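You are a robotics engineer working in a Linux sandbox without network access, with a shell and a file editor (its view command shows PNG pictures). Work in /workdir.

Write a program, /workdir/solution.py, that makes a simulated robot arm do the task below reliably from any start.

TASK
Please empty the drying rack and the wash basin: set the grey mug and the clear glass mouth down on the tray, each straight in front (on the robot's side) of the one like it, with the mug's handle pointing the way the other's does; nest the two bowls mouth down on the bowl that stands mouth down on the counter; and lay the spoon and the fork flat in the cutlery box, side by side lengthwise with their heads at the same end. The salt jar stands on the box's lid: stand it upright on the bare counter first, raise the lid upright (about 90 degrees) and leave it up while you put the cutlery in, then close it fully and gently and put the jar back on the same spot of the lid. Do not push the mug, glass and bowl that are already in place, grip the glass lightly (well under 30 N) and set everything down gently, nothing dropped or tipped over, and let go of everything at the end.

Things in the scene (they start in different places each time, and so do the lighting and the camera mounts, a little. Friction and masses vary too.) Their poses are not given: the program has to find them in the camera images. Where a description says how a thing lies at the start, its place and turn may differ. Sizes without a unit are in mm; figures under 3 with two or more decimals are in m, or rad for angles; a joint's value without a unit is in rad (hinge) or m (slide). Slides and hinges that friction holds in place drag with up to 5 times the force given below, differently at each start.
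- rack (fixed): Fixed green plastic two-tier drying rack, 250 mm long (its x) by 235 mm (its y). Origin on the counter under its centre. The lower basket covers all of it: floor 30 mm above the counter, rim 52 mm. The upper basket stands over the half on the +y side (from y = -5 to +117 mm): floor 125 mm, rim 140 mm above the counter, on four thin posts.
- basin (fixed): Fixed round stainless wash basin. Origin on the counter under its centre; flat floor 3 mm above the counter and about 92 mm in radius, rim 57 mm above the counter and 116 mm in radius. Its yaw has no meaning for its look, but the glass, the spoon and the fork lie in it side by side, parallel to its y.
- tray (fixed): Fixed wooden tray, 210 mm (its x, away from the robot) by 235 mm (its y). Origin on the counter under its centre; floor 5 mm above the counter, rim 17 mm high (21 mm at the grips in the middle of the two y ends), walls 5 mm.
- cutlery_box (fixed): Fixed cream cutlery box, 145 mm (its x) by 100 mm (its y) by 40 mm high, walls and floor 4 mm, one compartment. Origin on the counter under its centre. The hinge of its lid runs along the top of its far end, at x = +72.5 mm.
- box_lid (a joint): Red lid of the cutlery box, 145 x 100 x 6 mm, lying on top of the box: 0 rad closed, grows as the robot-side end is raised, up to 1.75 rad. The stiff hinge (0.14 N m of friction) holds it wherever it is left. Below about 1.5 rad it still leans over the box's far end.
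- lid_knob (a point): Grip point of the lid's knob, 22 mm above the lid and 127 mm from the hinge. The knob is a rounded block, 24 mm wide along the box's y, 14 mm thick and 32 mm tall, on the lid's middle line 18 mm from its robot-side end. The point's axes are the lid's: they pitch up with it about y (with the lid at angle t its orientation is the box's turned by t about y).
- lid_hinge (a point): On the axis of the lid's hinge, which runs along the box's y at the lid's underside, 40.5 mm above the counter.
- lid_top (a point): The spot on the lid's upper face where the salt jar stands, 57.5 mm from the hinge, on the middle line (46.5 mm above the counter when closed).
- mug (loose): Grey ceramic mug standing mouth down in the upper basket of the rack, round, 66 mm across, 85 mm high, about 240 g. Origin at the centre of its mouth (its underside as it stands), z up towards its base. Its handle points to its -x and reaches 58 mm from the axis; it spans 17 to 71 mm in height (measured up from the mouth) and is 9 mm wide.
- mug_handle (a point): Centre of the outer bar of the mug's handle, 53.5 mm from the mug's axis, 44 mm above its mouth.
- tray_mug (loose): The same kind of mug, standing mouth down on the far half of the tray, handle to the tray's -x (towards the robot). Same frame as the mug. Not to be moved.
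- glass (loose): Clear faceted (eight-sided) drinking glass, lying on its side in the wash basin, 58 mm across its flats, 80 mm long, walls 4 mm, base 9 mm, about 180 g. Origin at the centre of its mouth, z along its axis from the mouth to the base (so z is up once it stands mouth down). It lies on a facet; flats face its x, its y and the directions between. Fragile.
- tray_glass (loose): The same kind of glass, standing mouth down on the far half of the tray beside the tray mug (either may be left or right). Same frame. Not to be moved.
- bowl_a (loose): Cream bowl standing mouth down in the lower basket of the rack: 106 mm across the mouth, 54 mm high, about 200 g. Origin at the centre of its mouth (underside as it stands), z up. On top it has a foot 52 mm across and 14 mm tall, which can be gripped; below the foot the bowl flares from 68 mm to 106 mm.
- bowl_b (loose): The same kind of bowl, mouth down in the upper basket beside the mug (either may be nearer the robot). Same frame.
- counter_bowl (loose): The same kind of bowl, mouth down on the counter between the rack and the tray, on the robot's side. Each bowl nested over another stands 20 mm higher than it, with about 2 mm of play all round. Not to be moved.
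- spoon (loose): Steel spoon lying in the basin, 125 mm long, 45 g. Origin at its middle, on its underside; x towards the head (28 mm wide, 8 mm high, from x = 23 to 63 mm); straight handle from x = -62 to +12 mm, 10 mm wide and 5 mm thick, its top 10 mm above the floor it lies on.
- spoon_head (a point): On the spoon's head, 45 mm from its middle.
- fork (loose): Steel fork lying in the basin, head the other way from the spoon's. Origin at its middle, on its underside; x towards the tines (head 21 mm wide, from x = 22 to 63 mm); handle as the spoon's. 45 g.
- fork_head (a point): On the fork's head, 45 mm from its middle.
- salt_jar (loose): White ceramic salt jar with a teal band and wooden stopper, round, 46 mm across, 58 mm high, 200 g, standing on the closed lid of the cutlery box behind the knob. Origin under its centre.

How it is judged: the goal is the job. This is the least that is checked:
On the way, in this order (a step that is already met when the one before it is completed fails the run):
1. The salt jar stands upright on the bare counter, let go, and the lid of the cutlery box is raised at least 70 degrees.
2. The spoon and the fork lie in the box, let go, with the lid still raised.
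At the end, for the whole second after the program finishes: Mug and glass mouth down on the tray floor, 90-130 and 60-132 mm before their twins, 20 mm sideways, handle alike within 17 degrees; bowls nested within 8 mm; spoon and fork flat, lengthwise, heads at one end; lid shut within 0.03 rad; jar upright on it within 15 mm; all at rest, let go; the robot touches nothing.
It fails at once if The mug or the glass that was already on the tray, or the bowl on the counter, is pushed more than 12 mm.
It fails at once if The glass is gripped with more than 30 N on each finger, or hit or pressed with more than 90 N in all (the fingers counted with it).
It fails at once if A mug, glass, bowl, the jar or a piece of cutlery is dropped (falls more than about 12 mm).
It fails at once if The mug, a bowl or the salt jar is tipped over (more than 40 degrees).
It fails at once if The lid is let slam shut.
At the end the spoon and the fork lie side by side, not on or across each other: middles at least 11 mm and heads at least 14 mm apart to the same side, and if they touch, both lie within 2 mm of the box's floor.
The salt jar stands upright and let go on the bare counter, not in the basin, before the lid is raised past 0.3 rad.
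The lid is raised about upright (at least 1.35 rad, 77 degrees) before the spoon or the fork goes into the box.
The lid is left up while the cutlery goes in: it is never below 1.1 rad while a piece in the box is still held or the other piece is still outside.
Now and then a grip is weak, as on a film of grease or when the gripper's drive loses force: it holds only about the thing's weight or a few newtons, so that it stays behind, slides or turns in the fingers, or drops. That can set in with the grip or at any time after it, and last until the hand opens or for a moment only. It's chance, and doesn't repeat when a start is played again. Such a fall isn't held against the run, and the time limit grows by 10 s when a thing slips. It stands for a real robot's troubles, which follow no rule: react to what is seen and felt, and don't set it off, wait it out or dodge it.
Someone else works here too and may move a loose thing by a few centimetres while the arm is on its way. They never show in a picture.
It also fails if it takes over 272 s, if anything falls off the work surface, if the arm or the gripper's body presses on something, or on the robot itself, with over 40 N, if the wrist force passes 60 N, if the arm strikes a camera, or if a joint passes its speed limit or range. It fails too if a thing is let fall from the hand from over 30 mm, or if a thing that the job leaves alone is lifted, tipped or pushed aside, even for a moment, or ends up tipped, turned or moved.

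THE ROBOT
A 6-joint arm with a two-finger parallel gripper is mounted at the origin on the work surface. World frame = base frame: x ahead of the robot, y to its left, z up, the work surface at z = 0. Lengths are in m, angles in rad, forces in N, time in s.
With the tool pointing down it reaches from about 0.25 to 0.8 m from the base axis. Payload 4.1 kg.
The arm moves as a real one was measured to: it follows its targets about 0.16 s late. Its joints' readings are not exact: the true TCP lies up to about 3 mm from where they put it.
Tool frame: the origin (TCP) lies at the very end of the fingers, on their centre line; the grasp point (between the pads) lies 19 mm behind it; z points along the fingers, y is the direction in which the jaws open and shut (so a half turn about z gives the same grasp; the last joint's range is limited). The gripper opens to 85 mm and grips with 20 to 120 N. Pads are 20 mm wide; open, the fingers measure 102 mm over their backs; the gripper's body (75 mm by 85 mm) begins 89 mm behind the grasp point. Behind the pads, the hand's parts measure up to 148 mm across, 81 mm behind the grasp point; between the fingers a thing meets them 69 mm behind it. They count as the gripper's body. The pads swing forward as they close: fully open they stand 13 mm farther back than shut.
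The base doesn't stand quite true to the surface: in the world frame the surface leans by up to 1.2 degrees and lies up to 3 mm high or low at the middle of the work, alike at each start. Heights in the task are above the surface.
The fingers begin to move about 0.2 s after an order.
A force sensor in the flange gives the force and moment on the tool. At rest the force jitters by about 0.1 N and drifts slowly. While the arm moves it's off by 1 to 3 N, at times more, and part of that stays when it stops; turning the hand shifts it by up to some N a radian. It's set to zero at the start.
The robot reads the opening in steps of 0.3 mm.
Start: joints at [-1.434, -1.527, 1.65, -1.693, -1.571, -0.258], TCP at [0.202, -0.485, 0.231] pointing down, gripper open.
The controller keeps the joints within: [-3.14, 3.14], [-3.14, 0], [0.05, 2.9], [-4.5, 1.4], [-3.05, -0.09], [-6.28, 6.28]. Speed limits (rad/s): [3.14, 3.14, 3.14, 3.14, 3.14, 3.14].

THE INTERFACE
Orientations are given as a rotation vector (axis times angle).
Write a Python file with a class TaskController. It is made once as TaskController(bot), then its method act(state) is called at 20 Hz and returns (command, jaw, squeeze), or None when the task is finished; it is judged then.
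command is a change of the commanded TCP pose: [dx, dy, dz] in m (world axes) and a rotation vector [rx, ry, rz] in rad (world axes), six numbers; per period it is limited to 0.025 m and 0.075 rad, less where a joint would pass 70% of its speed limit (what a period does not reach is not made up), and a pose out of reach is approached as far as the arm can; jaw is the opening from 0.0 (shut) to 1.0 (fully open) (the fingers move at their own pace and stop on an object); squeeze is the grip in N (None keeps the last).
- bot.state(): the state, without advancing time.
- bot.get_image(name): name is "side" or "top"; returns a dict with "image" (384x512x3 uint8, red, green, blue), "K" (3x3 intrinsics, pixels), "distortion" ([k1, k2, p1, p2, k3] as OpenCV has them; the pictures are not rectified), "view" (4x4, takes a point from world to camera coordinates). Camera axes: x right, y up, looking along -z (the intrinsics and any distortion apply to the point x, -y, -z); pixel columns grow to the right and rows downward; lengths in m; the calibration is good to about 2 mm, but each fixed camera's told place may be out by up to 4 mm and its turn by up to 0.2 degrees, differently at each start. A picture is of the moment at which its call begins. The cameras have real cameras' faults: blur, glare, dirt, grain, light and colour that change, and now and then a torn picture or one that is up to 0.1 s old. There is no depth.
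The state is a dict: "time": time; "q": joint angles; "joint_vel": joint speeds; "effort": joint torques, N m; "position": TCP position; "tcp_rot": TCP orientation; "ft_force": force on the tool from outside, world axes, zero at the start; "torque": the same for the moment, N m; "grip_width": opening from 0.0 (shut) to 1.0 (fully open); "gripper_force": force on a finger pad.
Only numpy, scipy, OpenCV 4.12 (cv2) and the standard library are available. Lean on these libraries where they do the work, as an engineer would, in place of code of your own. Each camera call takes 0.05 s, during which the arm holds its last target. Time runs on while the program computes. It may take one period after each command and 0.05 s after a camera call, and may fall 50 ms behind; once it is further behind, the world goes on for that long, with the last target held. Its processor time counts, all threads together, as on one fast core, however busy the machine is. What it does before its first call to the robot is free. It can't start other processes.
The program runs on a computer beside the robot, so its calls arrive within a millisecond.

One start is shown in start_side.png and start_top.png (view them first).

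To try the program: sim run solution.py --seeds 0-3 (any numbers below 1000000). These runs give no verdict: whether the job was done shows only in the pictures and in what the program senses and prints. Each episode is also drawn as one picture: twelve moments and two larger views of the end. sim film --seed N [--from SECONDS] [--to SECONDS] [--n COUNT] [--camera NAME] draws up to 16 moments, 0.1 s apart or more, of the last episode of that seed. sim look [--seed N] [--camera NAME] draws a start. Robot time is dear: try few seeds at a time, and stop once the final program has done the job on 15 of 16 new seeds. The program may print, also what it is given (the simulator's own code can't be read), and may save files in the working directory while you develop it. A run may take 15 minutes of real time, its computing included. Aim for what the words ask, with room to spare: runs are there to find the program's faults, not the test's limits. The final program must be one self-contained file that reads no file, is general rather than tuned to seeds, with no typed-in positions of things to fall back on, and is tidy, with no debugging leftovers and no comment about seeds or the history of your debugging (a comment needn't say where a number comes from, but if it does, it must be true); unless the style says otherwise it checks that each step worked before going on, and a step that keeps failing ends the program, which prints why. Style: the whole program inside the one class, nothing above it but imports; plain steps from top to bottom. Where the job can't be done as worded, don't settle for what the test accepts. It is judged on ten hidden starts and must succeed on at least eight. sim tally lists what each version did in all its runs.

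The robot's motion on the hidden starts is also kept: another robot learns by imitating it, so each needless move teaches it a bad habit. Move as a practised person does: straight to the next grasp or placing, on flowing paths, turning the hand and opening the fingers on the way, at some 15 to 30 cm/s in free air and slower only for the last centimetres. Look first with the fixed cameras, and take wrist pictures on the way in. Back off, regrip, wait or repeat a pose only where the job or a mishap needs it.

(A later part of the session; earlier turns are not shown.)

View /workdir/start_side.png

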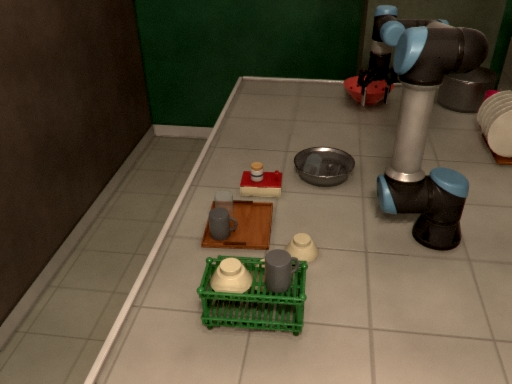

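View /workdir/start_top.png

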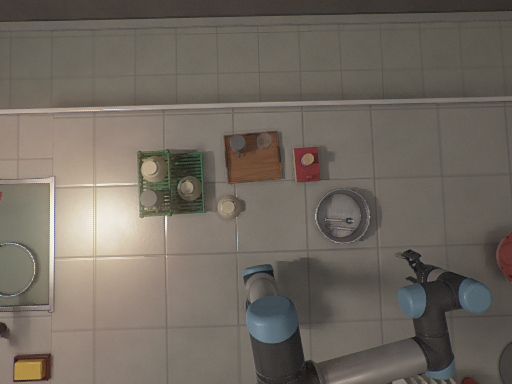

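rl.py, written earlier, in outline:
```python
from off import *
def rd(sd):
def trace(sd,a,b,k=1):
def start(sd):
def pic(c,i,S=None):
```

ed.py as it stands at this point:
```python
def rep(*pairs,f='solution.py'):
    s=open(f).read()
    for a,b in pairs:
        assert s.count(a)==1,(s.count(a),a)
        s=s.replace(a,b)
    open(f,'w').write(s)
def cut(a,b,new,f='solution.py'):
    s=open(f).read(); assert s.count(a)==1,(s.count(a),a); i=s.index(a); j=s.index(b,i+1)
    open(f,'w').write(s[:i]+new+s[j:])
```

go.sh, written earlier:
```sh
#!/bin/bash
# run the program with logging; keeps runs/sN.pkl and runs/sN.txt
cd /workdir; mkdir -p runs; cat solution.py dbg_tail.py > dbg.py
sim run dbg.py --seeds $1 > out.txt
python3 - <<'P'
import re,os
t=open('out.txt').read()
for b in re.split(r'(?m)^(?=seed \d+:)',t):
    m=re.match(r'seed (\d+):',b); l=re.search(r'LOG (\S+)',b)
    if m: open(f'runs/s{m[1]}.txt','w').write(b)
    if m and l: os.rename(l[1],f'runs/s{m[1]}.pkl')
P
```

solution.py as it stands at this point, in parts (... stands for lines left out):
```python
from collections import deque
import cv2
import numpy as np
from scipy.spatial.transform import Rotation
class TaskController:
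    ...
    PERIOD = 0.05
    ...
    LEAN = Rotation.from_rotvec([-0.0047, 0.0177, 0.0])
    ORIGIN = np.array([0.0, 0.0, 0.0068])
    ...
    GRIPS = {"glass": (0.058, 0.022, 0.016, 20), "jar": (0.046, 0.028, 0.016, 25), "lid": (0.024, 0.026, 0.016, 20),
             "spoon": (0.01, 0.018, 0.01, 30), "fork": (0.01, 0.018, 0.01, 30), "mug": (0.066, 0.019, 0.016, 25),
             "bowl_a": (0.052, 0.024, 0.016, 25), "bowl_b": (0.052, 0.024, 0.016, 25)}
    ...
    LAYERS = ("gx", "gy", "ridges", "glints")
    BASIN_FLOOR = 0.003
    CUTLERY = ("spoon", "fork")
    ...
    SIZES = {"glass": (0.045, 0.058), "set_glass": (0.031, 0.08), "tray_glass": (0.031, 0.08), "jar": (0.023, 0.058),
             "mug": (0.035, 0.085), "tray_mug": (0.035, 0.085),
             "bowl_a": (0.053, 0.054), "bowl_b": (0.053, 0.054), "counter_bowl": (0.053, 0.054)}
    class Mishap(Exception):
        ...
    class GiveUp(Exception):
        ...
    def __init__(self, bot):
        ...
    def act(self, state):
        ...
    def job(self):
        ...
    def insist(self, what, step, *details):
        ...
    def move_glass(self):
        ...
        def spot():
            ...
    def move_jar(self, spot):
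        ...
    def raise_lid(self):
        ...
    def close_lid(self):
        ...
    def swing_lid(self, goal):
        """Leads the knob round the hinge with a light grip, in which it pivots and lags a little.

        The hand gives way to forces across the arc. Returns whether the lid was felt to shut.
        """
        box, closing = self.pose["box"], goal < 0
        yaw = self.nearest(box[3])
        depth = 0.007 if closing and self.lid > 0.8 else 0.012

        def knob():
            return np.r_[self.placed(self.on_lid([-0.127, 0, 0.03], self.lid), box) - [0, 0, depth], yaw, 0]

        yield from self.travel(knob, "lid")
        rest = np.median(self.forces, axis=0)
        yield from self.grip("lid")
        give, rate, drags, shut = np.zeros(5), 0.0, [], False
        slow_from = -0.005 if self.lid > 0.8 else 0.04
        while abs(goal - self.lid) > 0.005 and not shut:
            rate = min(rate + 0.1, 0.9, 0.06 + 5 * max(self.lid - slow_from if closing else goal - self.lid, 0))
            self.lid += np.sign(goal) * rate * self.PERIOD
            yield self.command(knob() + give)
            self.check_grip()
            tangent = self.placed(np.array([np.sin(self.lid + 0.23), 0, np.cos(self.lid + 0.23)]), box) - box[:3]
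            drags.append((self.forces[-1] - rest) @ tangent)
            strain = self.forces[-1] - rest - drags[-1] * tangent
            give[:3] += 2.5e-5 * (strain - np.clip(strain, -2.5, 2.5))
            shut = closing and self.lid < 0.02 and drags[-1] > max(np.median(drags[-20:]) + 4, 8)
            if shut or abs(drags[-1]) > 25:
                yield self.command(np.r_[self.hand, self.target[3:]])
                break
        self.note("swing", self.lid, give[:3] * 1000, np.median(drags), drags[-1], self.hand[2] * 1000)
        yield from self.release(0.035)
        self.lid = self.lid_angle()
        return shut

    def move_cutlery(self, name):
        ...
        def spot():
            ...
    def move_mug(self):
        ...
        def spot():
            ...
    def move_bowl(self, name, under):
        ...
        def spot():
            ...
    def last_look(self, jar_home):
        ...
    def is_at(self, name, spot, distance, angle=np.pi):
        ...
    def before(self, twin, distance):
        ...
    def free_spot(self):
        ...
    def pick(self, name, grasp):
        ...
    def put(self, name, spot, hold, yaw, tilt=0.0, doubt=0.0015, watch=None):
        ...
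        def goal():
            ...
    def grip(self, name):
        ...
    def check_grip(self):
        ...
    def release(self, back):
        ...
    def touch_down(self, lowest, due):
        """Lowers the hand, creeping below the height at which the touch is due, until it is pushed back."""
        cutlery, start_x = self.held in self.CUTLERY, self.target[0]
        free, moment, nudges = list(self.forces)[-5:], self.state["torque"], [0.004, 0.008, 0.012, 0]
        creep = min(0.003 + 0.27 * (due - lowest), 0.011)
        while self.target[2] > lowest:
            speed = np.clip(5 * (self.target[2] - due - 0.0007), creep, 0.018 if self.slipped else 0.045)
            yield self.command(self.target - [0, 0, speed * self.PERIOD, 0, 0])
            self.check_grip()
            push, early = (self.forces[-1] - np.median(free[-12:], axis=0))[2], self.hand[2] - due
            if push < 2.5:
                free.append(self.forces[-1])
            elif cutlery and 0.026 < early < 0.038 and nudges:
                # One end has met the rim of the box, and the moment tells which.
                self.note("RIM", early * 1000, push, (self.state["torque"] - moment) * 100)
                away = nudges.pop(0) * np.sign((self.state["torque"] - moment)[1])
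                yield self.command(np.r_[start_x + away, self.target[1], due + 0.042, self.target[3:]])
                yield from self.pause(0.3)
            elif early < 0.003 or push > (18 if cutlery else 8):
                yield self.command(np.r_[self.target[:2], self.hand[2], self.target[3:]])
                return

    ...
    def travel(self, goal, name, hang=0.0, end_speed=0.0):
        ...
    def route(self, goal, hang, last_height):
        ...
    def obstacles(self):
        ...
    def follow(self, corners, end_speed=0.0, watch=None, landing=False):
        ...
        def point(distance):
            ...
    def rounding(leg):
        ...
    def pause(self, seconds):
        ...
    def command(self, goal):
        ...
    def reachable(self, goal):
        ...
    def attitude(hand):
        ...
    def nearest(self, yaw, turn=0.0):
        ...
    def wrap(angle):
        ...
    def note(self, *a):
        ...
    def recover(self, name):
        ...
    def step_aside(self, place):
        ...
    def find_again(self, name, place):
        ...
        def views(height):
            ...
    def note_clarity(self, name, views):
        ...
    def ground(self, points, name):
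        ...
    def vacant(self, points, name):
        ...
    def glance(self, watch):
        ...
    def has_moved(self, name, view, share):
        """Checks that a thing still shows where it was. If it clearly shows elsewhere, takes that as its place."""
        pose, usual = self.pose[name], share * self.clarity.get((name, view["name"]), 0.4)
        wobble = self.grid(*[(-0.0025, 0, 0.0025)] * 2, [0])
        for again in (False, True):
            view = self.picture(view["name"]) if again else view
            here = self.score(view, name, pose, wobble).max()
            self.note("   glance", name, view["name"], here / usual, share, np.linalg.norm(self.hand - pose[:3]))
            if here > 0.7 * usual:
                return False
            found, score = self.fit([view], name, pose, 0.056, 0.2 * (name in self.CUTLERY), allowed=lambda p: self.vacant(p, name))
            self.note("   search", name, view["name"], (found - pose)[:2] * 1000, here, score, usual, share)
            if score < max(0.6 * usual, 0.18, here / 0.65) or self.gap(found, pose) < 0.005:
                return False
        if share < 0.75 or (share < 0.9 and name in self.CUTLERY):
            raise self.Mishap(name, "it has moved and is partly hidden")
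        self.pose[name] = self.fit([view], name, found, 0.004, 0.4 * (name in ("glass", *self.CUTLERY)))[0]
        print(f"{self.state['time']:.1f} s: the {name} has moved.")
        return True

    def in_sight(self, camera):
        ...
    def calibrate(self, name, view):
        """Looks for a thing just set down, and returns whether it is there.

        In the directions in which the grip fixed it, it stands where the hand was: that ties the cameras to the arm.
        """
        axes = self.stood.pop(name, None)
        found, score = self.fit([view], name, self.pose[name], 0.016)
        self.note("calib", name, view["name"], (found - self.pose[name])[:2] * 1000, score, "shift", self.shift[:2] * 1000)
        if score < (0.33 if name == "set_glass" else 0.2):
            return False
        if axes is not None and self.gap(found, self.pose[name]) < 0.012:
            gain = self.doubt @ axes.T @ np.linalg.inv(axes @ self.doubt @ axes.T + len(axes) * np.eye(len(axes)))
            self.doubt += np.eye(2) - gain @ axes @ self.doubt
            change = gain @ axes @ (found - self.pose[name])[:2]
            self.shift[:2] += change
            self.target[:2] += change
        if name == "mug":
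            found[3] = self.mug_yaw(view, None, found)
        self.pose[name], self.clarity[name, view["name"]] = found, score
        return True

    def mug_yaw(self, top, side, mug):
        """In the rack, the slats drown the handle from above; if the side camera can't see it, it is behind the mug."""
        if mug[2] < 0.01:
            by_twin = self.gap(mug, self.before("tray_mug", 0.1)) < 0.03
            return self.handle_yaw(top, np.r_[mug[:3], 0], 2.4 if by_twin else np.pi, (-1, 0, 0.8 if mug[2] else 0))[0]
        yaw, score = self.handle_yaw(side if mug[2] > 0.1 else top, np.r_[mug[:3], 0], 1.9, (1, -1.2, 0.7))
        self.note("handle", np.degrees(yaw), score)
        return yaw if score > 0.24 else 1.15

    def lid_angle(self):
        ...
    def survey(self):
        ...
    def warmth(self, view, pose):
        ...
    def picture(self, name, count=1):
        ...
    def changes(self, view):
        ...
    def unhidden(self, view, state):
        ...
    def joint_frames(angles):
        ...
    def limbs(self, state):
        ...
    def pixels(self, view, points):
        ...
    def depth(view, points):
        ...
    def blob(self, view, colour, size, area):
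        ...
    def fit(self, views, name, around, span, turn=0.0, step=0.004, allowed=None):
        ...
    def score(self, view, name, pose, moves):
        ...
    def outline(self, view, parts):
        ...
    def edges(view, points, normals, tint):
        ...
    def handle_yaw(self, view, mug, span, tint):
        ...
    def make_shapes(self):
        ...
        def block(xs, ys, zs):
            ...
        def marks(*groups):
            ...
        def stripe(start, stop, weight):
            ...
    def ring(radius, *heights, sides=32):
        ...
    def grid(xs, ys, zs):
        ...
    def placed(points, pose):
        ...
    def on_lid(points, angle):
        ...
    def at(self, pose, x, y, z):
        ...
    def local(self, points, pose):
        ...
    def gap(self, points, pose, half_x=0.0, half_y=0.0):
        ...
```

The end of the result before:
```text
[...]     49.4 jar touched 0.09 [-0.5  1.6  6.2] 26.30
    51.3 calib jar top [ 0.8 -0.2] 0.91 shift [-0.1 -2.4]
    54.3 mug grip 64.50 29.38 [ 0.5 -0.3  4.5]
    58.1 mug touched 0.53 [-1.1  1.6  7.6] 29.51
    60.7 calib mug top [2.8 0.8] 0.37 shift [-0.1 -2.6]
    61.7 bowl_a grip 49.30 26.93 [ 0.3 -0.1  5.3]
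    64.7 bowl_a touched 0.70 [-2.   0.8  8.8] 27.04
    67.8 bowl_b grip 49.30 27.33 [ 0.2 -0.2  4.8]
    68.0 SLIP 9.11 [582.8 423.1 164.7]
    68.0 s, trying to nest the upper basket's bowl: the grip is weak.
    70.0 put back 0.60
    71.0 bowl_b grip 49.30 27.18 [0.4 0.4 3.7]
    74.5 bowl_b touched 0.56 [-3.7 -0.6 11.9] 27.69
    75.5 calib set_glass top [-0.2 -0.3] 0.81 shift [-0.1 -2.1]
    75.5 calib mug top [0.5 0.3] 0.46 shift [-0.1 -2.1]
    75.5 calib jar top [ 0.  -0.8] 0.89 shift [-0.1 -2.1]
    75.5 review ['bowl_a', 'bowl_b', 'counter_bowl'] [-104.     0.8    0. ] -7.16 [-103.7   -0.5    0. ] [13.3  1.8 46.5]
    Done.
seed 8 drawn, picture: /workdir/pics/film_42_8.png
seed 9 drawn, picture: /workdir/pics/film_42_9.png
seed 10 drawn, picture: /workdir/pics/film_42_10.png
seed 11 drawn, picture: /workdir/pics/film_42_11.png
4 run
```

```bash
cd /workdir; python3 -c "
from rl import *
T=[]
for sd,t,cam,n in((8,31.5,'top','box'),(9,36.5,'top','box'),(10,43.1,'top','box'),(11,31,'top','box'),(8,39.5,'top','box'),(9,51,'top','box'),(11,39,'top','box'),(7,31,'top','box')):
  c,I,S=start(sd); i=min([i for i in I if i[0]==cam],key=lambda i:abs(i[1]['time']-t)); v=pic(c,i,S); u=c.pixels(v,c.pose[n][:3]+[0,0,.03])
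  im=cv2.getRectSubPix(v['colour'],(56,56),tuple(u)); T.append(cv2.resize(im/np.percentile(im,90)*220,(400,400),interpolation=cv2.INTER_CUBIC))
save('pics/h.png',np.vstack([np.hstack(T[i:i+4]) for i in range(0,len(T),4)]))
"; sim tally
```

View /workdir/pics/h.png

View /workdir/pics/film_42_10.png

```text
version 1, cap.py: 2 runs, on seeds 0-1; peak wrist force 0 N, highest fall 0 mm, largest shift of a thing to be left alone 0 mm
version 2, cap.py: 14 runs, on seeds 2-15; peak wrist force 0 N, highest fall 0 mm, largest shift of a thing to be left alone 0 mm
version 3, probe.py: 2 runs, on seeds 1-2; peak wrist force 64 N, highest fall 0 mm, largest shift of a thing to be left alone 0 mm
version 4, probe.py: 3 runs, on seeds 1-3; peak wrist force 16 N, highest fall 0 mm, largest shift of a thing to be left alone 0 mm
version 5, dbg.py: 1 runs, on seeds 2; peak wrist force 40 N, highest fall 0 mm, largest shift of a thing to be left alone 0 mm
version 6, dbg.py: 2 runs, on seeds 2-3; peak wrist force 20 N, highest fall 0 mm, largest shift of a thing to be left alone 0 mm
version 7, dbg.py: 4 runs, on seeds 3-6; peak wrist force 6 N, highest fall 0 mm, largest shift of a thing to be left alone 0 mm
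version 8, dbg.py: 4 runs, on seeds 3-6; peak wrist force 16 N, highest fall 0 mm, largest shift of a thing to be left alone 0 mm
version 9, dbg.py: 2 runs, on seeds 3-4; peak wrist force 40 N, highest fall 0 mm, largest shift of a thing to be left alone 0 mm
version 10, dbg.py: 4 runs, on seeds 5-8; peak wrist force 60 N, highest fall 0 mm, largest shift of a thing to be left alone 2 mm
version 11, dbg.py: 4 runs, on seeds 8-11; peak wrist force 21 N, highest fall 0 mm, largest shift of a thing to be left alone 0 mm
The program as it stands hasn't run.
```

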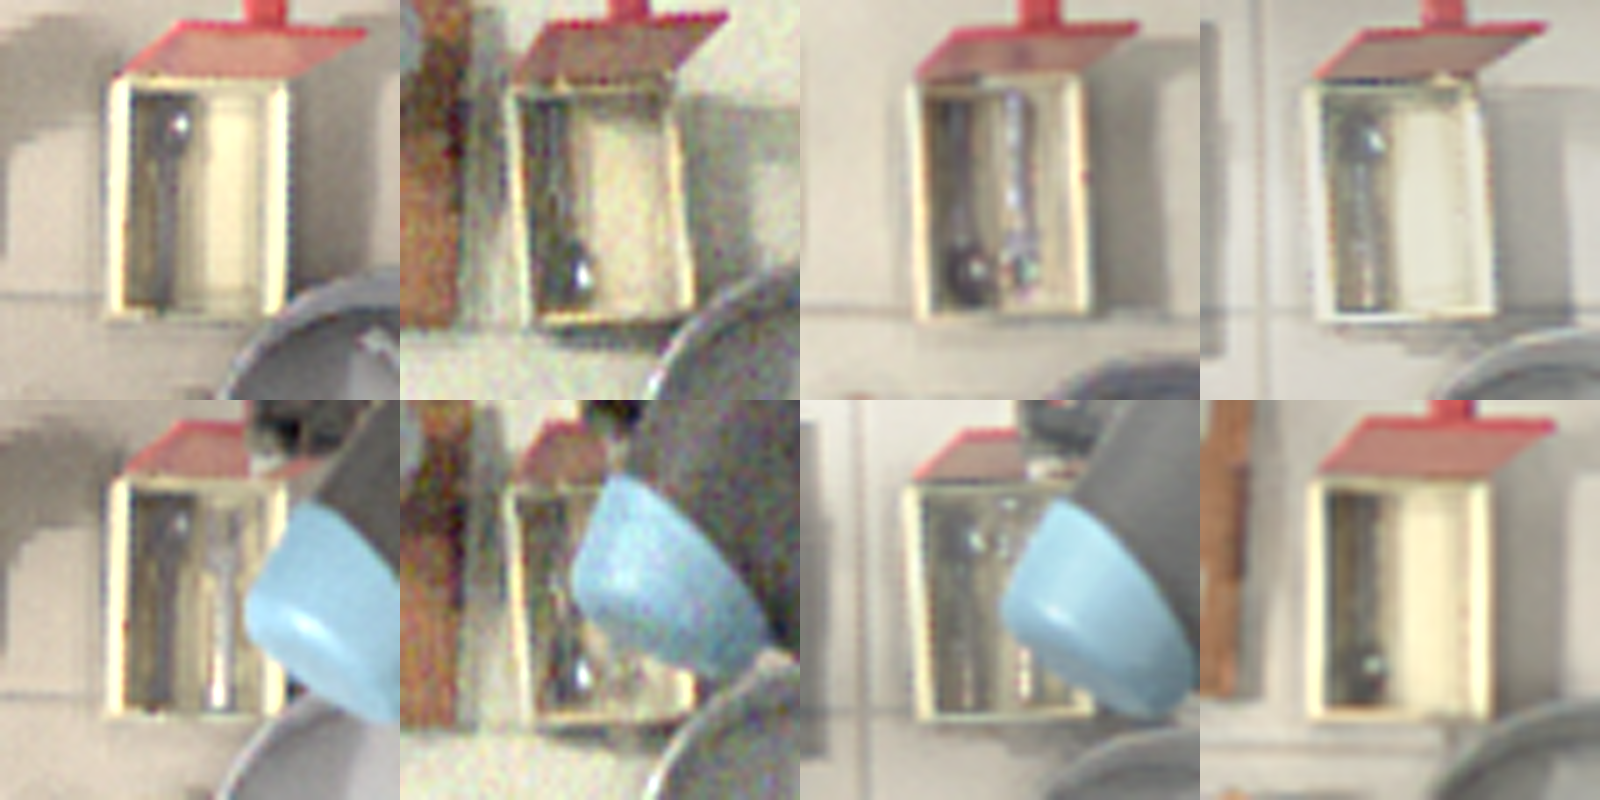

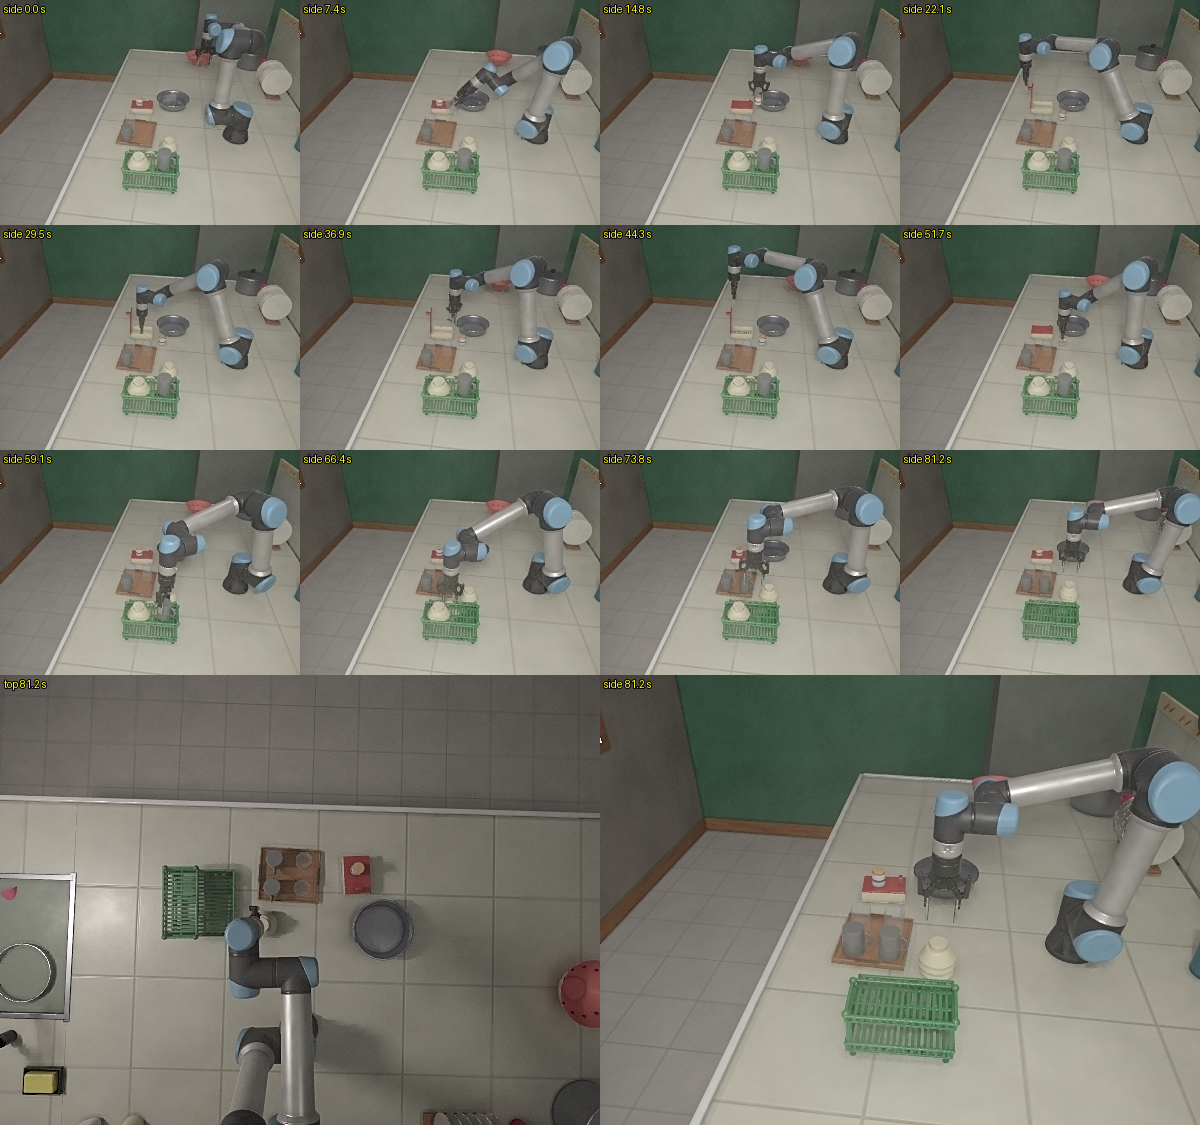

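```bash
cd /workdir; python3 - <<'E'
from ed import *
rep(('''        pose, usual = self.pose[name], share * self.clarity.get((name, view["name"]), 0.4)
''','''        pose, usual = self.pose[name], share * self.clarity.get((name, view["name"]), 0.4)
        cutlery = name in self.CUTLERY
        if (cutlery or name == "glass") and pose[2] != self.BASIN_FLOOR:
            return False
'''),("0.056, 0.2 * (name in self.CUTLERY), allowed","0.056, 0.2 * cutlery, allowed"),
("self.gap(found, pose) < 0.005:","self.gap(found, pose) < (0.005 if cutlery else 0.01):"),
('''        yield from self.release(0.035)
''','''        # How far the hand had to give sideways tells how far the cameras are out.
        self.correct([0, -give[1]])
        yield from self.release(0.035)
'''),
('''            change = gain @ axes @ (found - self.pose[name])[:2]
            self.shift[:2] += change
            self.target[:2] += change
''','''            self.correct(gain @ axes @ (found - self.pose[name])[:2])
'''),
('''    def mug_yaw(''','''    def correct(self, change):
        """Takes the hand to be this much farther along x and y, as the cameras see it, than was thought."""
        self.shift[:2] += change
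        self.target[:2] += change

    def mug_yaw('''),
("elif cutlery and 0.026 < early < 0.038 and nudges:",'elif cutlery and 0.026 < early < 0.038 and nudges and self.gap(self.hand, self.pose["box"]) < 0.04:'))
E
cat > kin.py <<'E'
from rl import *
from scipy.spatial.transform import Rotation as R
c,I,S=start(6); P0={k:v.copy() for k,v in c.pose.items()}; rng=np.random.default_rng(0)
def ik(q,h):
    Rt=c.attitude(h).as_matrix()@np.array([[0,1,0],[-1,0,0],[0,0,1]]).T
    for _ in range(3):
        F=c.joint_frames(q); ax=F[:6,:3,2]; tip=F[6,:3]@[0,0,.209,1]; J=np.c_[np.cross(ax,tip-F[:6,:3,3]),ax].T
        q=q+np.linalg.solve(J,np.r_[h[:3]-tip,R.from_matrix(Rt@F[6,:3,:3].T).as_rotvec()])
    return q,F
for b in range(-180,180,20):
  out=[]
  for bx,by,tx,ty in((.36,-.29,.57,-.03),(.47,-.38,.66,.1),(.36,-.29,.57,.1)):
    P=c.pose={k:v.copy() for k,v in P0.items()}; be=np.radians(b); P['basin'][:2]=bx,by; p=P['glass']=c.at(np.array([bx,by,.003,be]),0,.043,0)
    c.target=np.array([.202,-.485,.231,-1.176,0]); c.held=None; q=S[0]['q']; lean=fac=np.radians(35)
    yaw=c.nearest(be,fac-be); fl=np.cos(yaw-be); g=np.r_[p[:3]+[0,0,.013],yaw,lean*fl]
    pl=np.r_[tx-.05+.013,ty-.055+.009,.05,yaw+c.wrap(fac-be),(lean-np.pi/2)*fl]; Q=[];W=[]
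    for k,goal in enumerate((g,pl,None)):
        if k==2: pts=[pl-np.r_[.06*c.attitude(pl).apply([0,0,1]),0,0]]; c.target=pts[0]; c.held=None; pts+=c.route(np.r_[.6,-.2,.06,c.nearest(1.57),0],0,0); c.target=pl
        else: pts=c.route(goal,.056*k,0)
        for a in pts:
            for h in np.linspace(c.target,a,14): q,F=ik(q,h); Q.append(q); W.append(min(np.hypot(*F[j,:2,3]) for j in(3,4,5)))
            c.target=a
        c.held='glass'; c.gripped_at=g
    Q=np.array(Q); out.append('q3 %.2f..%.2f q5 %.1f..%.1f q6 %.1f r %.3f'%(Q[:,2].min(),Q[:,2].max(),Q[:,4].min(),Q[:,4].max(),abs(Q[:,5]).max(),min(W)))
  print(b,' | '.join(out))
E
python3 kin.py
```

```bash
cd /workdir; cp dbg_tail.py tail0.py; cat > t_move.py <<'E'

Logged = TaskController
class TaskController(Logged):
    """Fault injection: the believed place of each thing jumps 3 cm while the hand is on its way."""
    done = set()
    def glance(s, w):
        if not s.held and w in s.pose and w not in s.done and np.linalg.norm(s.hand - s.pose[w][:3]) < 0.25:
            s.done.add(w); a = np.random.default_rng().uniform(0, 6.28)
            d = 0.03 * np.array([np.cos(a), np.sin(a), 0, 0]); s.pose[w] = s.pose[w] + d; s.note('INJECT', w, d * 1000)
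            return True
        return super().glance(w)
E
cat > t_drop.py <<'E'

Logged = TaskController
class TaskController(Logged):
    """Fault injection: each thing is once left somewhere else, turned, and reported lost a few cm away."""
    done = set()
    def put(s, name, *a, **k):
        h = s.held
        if h not in s.done and h != 'bowl_b':
            s.done.add(h); r = np.random.default_rng()
            xy = dict(glass=(.40, -.08), jar=(.36, -.05), spoon=(.33, -.03), fork=(.33, -.03), mug=(.36, -.04), bowl_a=(.36, -.05))[h]
            if h == 'fork': xy = s.pose['basin'][:2] + r.uniform(-.015, .015, 2)
            g = s.target.copy(); g[:2] = xy; g[2] += 0.006 - s.pose[h][2] * (h != 'fork'); g[3] += r.uniform(-.9, .9)
            yield from s.travel(lambda: g, None, 0.05)
            yield from s.touch_down(g[2] - .012, g[2] - .004)
            s.note('LEFT', h, g * [1000, 1000, 1000, 57.3, 57.3], np.degrees(s.wrap(s.pose[h][3] + g[3] - s.gripped_at[3])))
            yield from s.release(0.09)
            yield from s.follow([s.target + [0.02, -0.02, 0.02, 0, 0]])
            raise s.Mishap(h, 'injected loss')
        yield from super().put(name, *a, **k)
E
cat tail0.py t_move.py > dbg_tail.py; ./go.sh 12-13; grep -v -E "calib|  glance| grip |touched" out.txt; cat tail0.py t_drop.py > dbg_tail.py; ./go.sh 14-15; grep -v -E "calib|  glance" out.txt; cp tail0.py dbg_tail.py
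```

```text
-180 q3 1.57..2.46 q5 -1.6..-0.6 q6 1.6 r 0.231 | q3 1.46..2.43 q5 -1.6..-0.7 q6 2.2 r 0.279 | q3 1.53..2.66 q5 -1.6..-0.6 q6 2.0 r 0.180
-160 q3 1.57..2.46 q5 -1.6..-0.6 q6 1.9 r 0.256 | q3 1.40..2.43 q5 -1.6..-0.7 q6 2.2 r 0.279 | q3 1.53..2.66 q5 -1.6..-0.6 q6 2.0 r 0.180
-140 q3 1.57..2.46 q5 -1.6..-0.6 q6 2.1 r 0.224 | q3 1.42..2.43 q5 -1.6..-0.7 q6 2.1 r 0.279 | q3 1.53..2.66 q5 -1.6..-0.6 q6 2.1 r 0.180
-120 q3 1.57..2.46 q5 -1.6..-0.6 q6 2.1 r 0.229 | q3 1.29..2.43 q5 -1.6..-0.7 q6 2.1 r 0.279 | q3 1.53..2.66 q5 -1.6..-0.6 q6 2.1 r 0.180
-100 q3 1.54..2.46 q5 -1.6..-0.6 q6 2.1 r 0.235 | q3 1.02..2.43 q5 -1.6..-0.7 q6 2.1 r 0.279 | q3 1.53..2.66 q5 -1.6..-0.6 q6 2.1 r 0.180
-80 q3 1.41..2.46 q5 -1.6..-0.6 q6 2.1 r 0.240 | q3 0.78..2.43 q5 -1.6..-0.7 q6 2.1 r 0.279 | q3 1.41..2.66 q5 -1.6..-0.6 q6 2.1 r 0.180
-60 q3 1.33..2.46 q5 -1.6..-0.6 q6 2.1 r 0.245 | q3 0.62..2.43 q5 -1.6..-0.7 q6 2.1 r 0.279 | q3 1.33..2.66 q5 -1.6..-0.6 q6 2.1 r 0.180
-40 q3 1.33..2.46 q5 -1.7..-0.6 q6 2.1 r 0.251 | q3 0.61..2.43 q5 -1.6..-0.7 q6 2.1 r 0.279 | q3 1.33..2.66 q5 -1.7..-0.6 q6 2.1 r 0.180
-20 q3 1.40..2.46 q5 -1.8..-0.6 q6 2.1 r 0.256 | q3 0.77..2.43 q5 -1.8..-0.7 q6 2.1 r 0.279 | q3 1.40..2.66 q5 -1.8..-0.6 q6 2.1 r 0.180
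0 q3 1.55..2.46 q5 -1.9..-0.6 q6 2.1 r 0.256 | q3 1.01..2.43 q5 -1.9..-0.7 q6 2.1 r 0.279 | q3 1.53..2.66 q5 -1.9..-0.6 q6 2.1 r 0.180
20 q3 1.57..2.46 q5 -2.1..-0.6 q6 2.1 r 0.256 | q3 1.29..2.43 q5 -2.1..-0.7 q6 2.1 r 0.279 | q3 1.53..2.66 q5 -2.1..-0.6 q6 2.1 r 0.180
40 q3 1.57..2.46 q5 -2.2..-0.6 q6 2.0 r 0.256 | q3 1.53..2.43 q5 -2.2..-0.7 q6 2.2 r 0.279 | q3 1.53..2.66 q5 -2.2..-0.6 q6 2.0 r 0.180
60 q3 1.57..2.46 q5 -2.2..-0.6 q6 1.6 r 0.256 | q3 1.53..2.43 q5 -2.2..-0.7 q6 2.2 r 0.279 | q3 1.53..2.66 q5 -2.2..-0.6 q6 2.0 r 0.180
80 q3 1.57..2.51 q5 -2.1..-0.6 q6 1.6 r 0.218 | q3 1.53..2.43 q5 -2.1..-0.7 q6 2.2 r 0.279 | q3 1.53..2.66 q5 -2.1..-0.6 q6 2.0 r 0.180
100 q3 1.57..2.65 q5 -1.9..-0.6 q6 1.6 r 0.166 | q3 1.53..2.43 q5 -1.9..-0.7 q6 2.2 r 0.279 | q3 1.53..2.66 q5 -1.9..-0.6 q6 2.0 r 0.166
120 q3 1.57..2.74 q5 -1.7..-0.6 q6 1.6 r 0.114 | q3 1.53..2.43 q5 -1.7..-0.7 q6 2.2 r 0.271 | q3 1.53..2.74 q5 -1.7..-0.6 q6 2.0 r 0.114
140 q3 1.57..2.74 q5 -1.6..-0.6 q6 1.6 r 0.105 | q3 1.53..2.43 q5 -1.7..-0.7 q6 2.2 r 0.268 | q3 1.53..2.74 q5 -1.6..-0.6 q6 2.0 r 0.105
160 q3 1.57..2.63 q5 -1.6..-0.6 q6 1.6 r 0.153 | q3 1.52..2.43 q5 -1.6..-0.7 q6 2.2 r 0.279 | q3 1.53..2.66 q5 -1.6..-0.6 q6 2.0 r 0.153
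```

```text
seed 12: ran (76.97 s, 0.62 s of it while the program computed)
  peaks (forces smoothed over 0.04 s; joint_speed as a share of its limit): {'wrist_N': 35.51, 'joint_speed': 0.53}
  printed:
    LOG runs/20396824128.pkl
    0.0 handle -22.63 0.80
    1.6 INJECT glass [-14.4  26.3   0.    0. ]
    1.7    search glass top [ 12.8 -26. ] 0.19 0.49 0.44 1.00
    1.7    search glass top [ 12.8 -26.5] 0.18 0.49 0.44 1.00
    1.7 s: the glass has moved.
    9.8 INJECT jar [-26.8 -13.5   0.    0. ]
    9.9    search jar top [27.2 13.5] 0.04 0.71 0.75 1.00
    9.9    search jar top [27.2 13.5] 0.03 0.73 0.75 1.00
    9.9 s: the jar has moved.
    21.4 swing 1.65 [ 0.  -1.3  0.9] -4.52 -3.47 154.96
    22.0 lid 1.62 0.73
    23.3 INJECT spoon [25.8 15.3  0.   0. ]
    23.7    search spoon top [ 27.5 -17.8] 0.08 0.36 0.94 0.81
    24.0    search spoon top [-26.  -14.2] 0.08 0.76 1.08 0.94
    24.0    search spoon top [-26.2 -13.5] 0.03 0.71 1.08 0.94
    24.0 s: the spoon has moved.
    31.1 INJECT fork [-20.5 -21.9   0.    0. ]
    32.6 s, trying to lay the fork in the box: the hand has met something.
    34.2 finds [(0.48, 'fork', array([ 309.2, -405. ,    3. ,  112.7])), (0.36, 'fork', array([ 332.4, -492.8,    0. ,  167.8])), (1.16, 'fork', array([ 326.7, -393.5,    3. ,  119.8]))]
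    42.7 lid 1.60 0.69
    47.9 swing -0.05 [-1.4  0.   0.3] 3.74 10.25 59.47
    48.5 lid 0.04 1.06
    55.9 INJECT mug [ 24.8 -16.9   0.    0. ]
    55.9    search mug side [-24.5  18.5] 0.02 0.56 0.59 1
    55.9    search mug side [-24.5  19. ] 0.01 0.57 0.59 1
    55.9 s: the mug has moved.
    61.7 INJECT bowl_a [29.6 -5.1  0.   0. ]
    61.8    search bowl_a top [-29.8   5. ] 0.17 0.68 0.62 0.94
    61.8    search bowl_a top [-29.8   5. ] 0.15 0.68 0.62 0.94
    61.8 s: the bowl_a has moved.
    68.9 INJECT bowl_b [-10.   28.3   0.    0. ]
    69.0    search bowl_b top [ 10.2 -28.7] 0.04 0.58 0.57 1.00
    69.0    search bowl_b top [ 10.  -28.2] 0.05 0.58 0.57 1.00
    69.0 s: the bowl_b has moved.
    75.5 review ['bowl_a', 'bowl_b', 'counter_bowl'] [-107.5    1.5    0. ] 0.14 [-100.5    1.5    0. ] [21.5  3.6 46.5]
    Done.
seed 13: ran (95.67 s, 0.82 s of it while the program computed)
  peaks (forces smoothed over 0.04 s; joint_speed as a share of its limit): {'wrist_N': 33.76, 'joint_speed': 0.56}
  printed:
    LOG runs/20397769374.pkl
    0.0 handle -102.85 0.11
    1.7 INJECT glass [28.7  8.6  0.   0. ]
    1.7    search glass top [-29.2 -21. ] -0.03 0.28 0.25 1.00
    1.7    search glass top [-27.8  -8.5] -0.02 0.28 0.25 1.00
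    1.7 s: the glass has moved.
    11.1 INJECT jar [29.8  3.   0.   0. ]
    11.2    search jar top [ -0.8 -20.7] 0.07 0.20 0.45 0.56
    11.8    search jar side [-29.8   2.3] -0.05 0.85 0.87 1
    11.8    search jar side [-30.2   2. ] -0.05 0.87 0.87 1
    11.8 s: the jar has moved.
    21.9 swing 1.65 [-0.1  1.5  1. ] -6.09 -5.38 154.97
    22.6 lid 1.58 0.81
    23.9 INJECT spoon [29.3 -6.6  0.   0. ]
    24.5    search spoon top [-30.8  10. ] 0.12 0.46 0.79 0.75
    24.8    search spoon top [-29.  10.] 0.10 0.44 0.79 0.75
    25.8 s, trying to lay the spoon in the box: it is not in the fingers.
    27.6 finds [(0.32, 'spoon', array([ 406.5, -331.6,    3. , -106.7])), (0.63, 'spoon', array([ 336. , -438.6,    0. , -209.9])), (0.99, 'spoon', array([ 387.5, -328.4,    3. ,  -88.8]))]
    36.2 INJECT fork [25.1 16.5  0.   0. ]
    38.0 s, trying to lay the fork in the box: the hand has met something.
    39.8 finds [(0.66, 'fork', array([ 356.6, -294.8,    3. ,   83.3])), (0.49, 'fork', array([ 333.5, -419.6,    0. ,  228.7])), (0.95, 'fork', array([ 352.7, -330.1,    3. ,   90.5]))]
    47.8 lid 1.58 0.77
    53.4 swing -0.07 [-2.4  0.5  0.7] 5.69 12.83 56.32
    54.1 lid 0.00 1.07
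    61.8 INJECT mug [-20.8 -21.6   0.    0. ]
    61.8    search mug side [21.2 21. ] 0.11 0.43 0.43 1
    61.8    search mug side [22.2 21. ] 0.11 0.43 0.43 1
    61.8 s: the mug has moved.
    69.7 INJECT bowl_a [ 26.9 -13.2   0.    0. ]
    69.8    search bowl_a top [-26.8  14.8] 0.10 0.36 0.29 0.50
    69.8    search bowl_a top [-27.   13.2] 0.07 0.28 0.29 0.50
    69.8 s, trying to nest the lower basket's bowl: it has moved and is partly hidden.
    72.1 finds [(0.22, 'bowl_a', array([515.4, 309.2,  30. ,   2.9])), (0.07, 'bowl_a', array([487.9, 236.7,   0. ,   2.9])), (0.11, 'bowl_a', array([619.1,  70.4,   5. ,   2.9]))]
    79.7 INJECT bowl_b [ -1.2 -30.    0.    0. ]
    79.7    search bowl_b side [ 1.2 28.8] 0.07 0.53 0.49 1
    79.7    search bowl_b side [ 1.2 28.8] 0.07 0.53 0.49 1
    79.7 s: the bowl_b has moved.
    81.7    search bowl_a top [0.8 8. ] 0.21 0.38 0.40 1.00
    81.7    search counter_bowl top [-0.5 11. ] 0.17 0.38 0.30 1.00
    81.7    search counter_bowl top [-1.2 10.5] 0.16 0.38 0.30 1.00
    81.7 s: the counter_bowl has moved.
    82.3    search bowl_a top [0.5 7.8] 0.22 0.35 0.40 1.00
    82.7    search bowl_a top [-0.5 11. ] 0.08 0.13 0.23 0.56
    86.2 review ['bowl_a', 'bowl_b', 'counter_bowl'] [-108.1    2.6    0. ] 15.33 [-102.4    2.     0. ] [16.3 -0.2 46.5]
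    88.2    search mug side [10.8 55. ] 0.21 0.24 0.40 1
    91.8 s, trying to leave everything in its place: something had to be put right.
    93.9 finds [(0.46, 'mug', array([563.8,  -0.2,   5. ,   3.6]))]
    93.9 review ['jar', 'spoon', 'fork'] [-112.1   -1.2    0. ] -0.72 [-102.8    2.6    0. ] [16.3 -0.2 46.5]
    Done.
seed 12 drawn, picture: /workdir/pics/film_44_12.png
seed 13 drawn, picture: /workdir/pics/film_44_13.png
2 run
seed 14: stopped at 5.91 s: the arm or the gripper's body pressed on something with over 40 N (5.91 s, 0.29 s of it while the program computed)
  peaks (forces smoothed over 0.04 s; joint_speed as a share of its limit): {'wrist_N': 3.27, 'joint_speed': 0.35}
  printed:
    LOG runs/20915494555.pkl
    0.0 handle -46.70 0.65
    3.4 glass grip 56.76 23.19 [-0.5  0.8  4.1]
seed 15: stopped at 12.22 s: the force at the wrist passed 60 N (12.22 s, 0.55 s of it while the program computed)
  peaks (forces smoothed over 0.04 s; joint_speed as a share of its limit): {'wrist_N': 71.02, 'joint_speed': 0.46}
  printed:
    LOG runs/20915497652.pkl
    0.0 handle -42.69 0.69
    3.9 glass grip 56.76 21.45 [0.  0.7 4.8]
    7.1 LEFT glass [ 400.   -80.    19.4 -187.9  -35. ] -7.92
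    8.3 s, trying to set the glass on the tray: injected loss.
    10.0 finds [(0.17, 'glass', array([ 342.1, -295.4,    3. ,   27.9])), (0.16, 'glass', array([390.7, -63.8,   0. ,  -3.6])), (0.09, 'glass', array([560. , -19.1,   5. , -85.3])), (-0.01, 'glass', array([ 518.9, -198.9,   46.5,    0.7])), (0.08, 'set_glass', array([468.2, -23.6,   0. ,  -7.9])), (0.01, 'set_glass', array([560.7,   0.9,   5. ,  -7.9])), (-0.03, 'set_glass', array([ 553.7, -181.6,   46.5,   -7.9]))]
seed 14 drawn, picture: /workdir/pics/film_46_14.png
seed 15 drawn, picture: /workdir/pics/film_46_15.png
2 run
```

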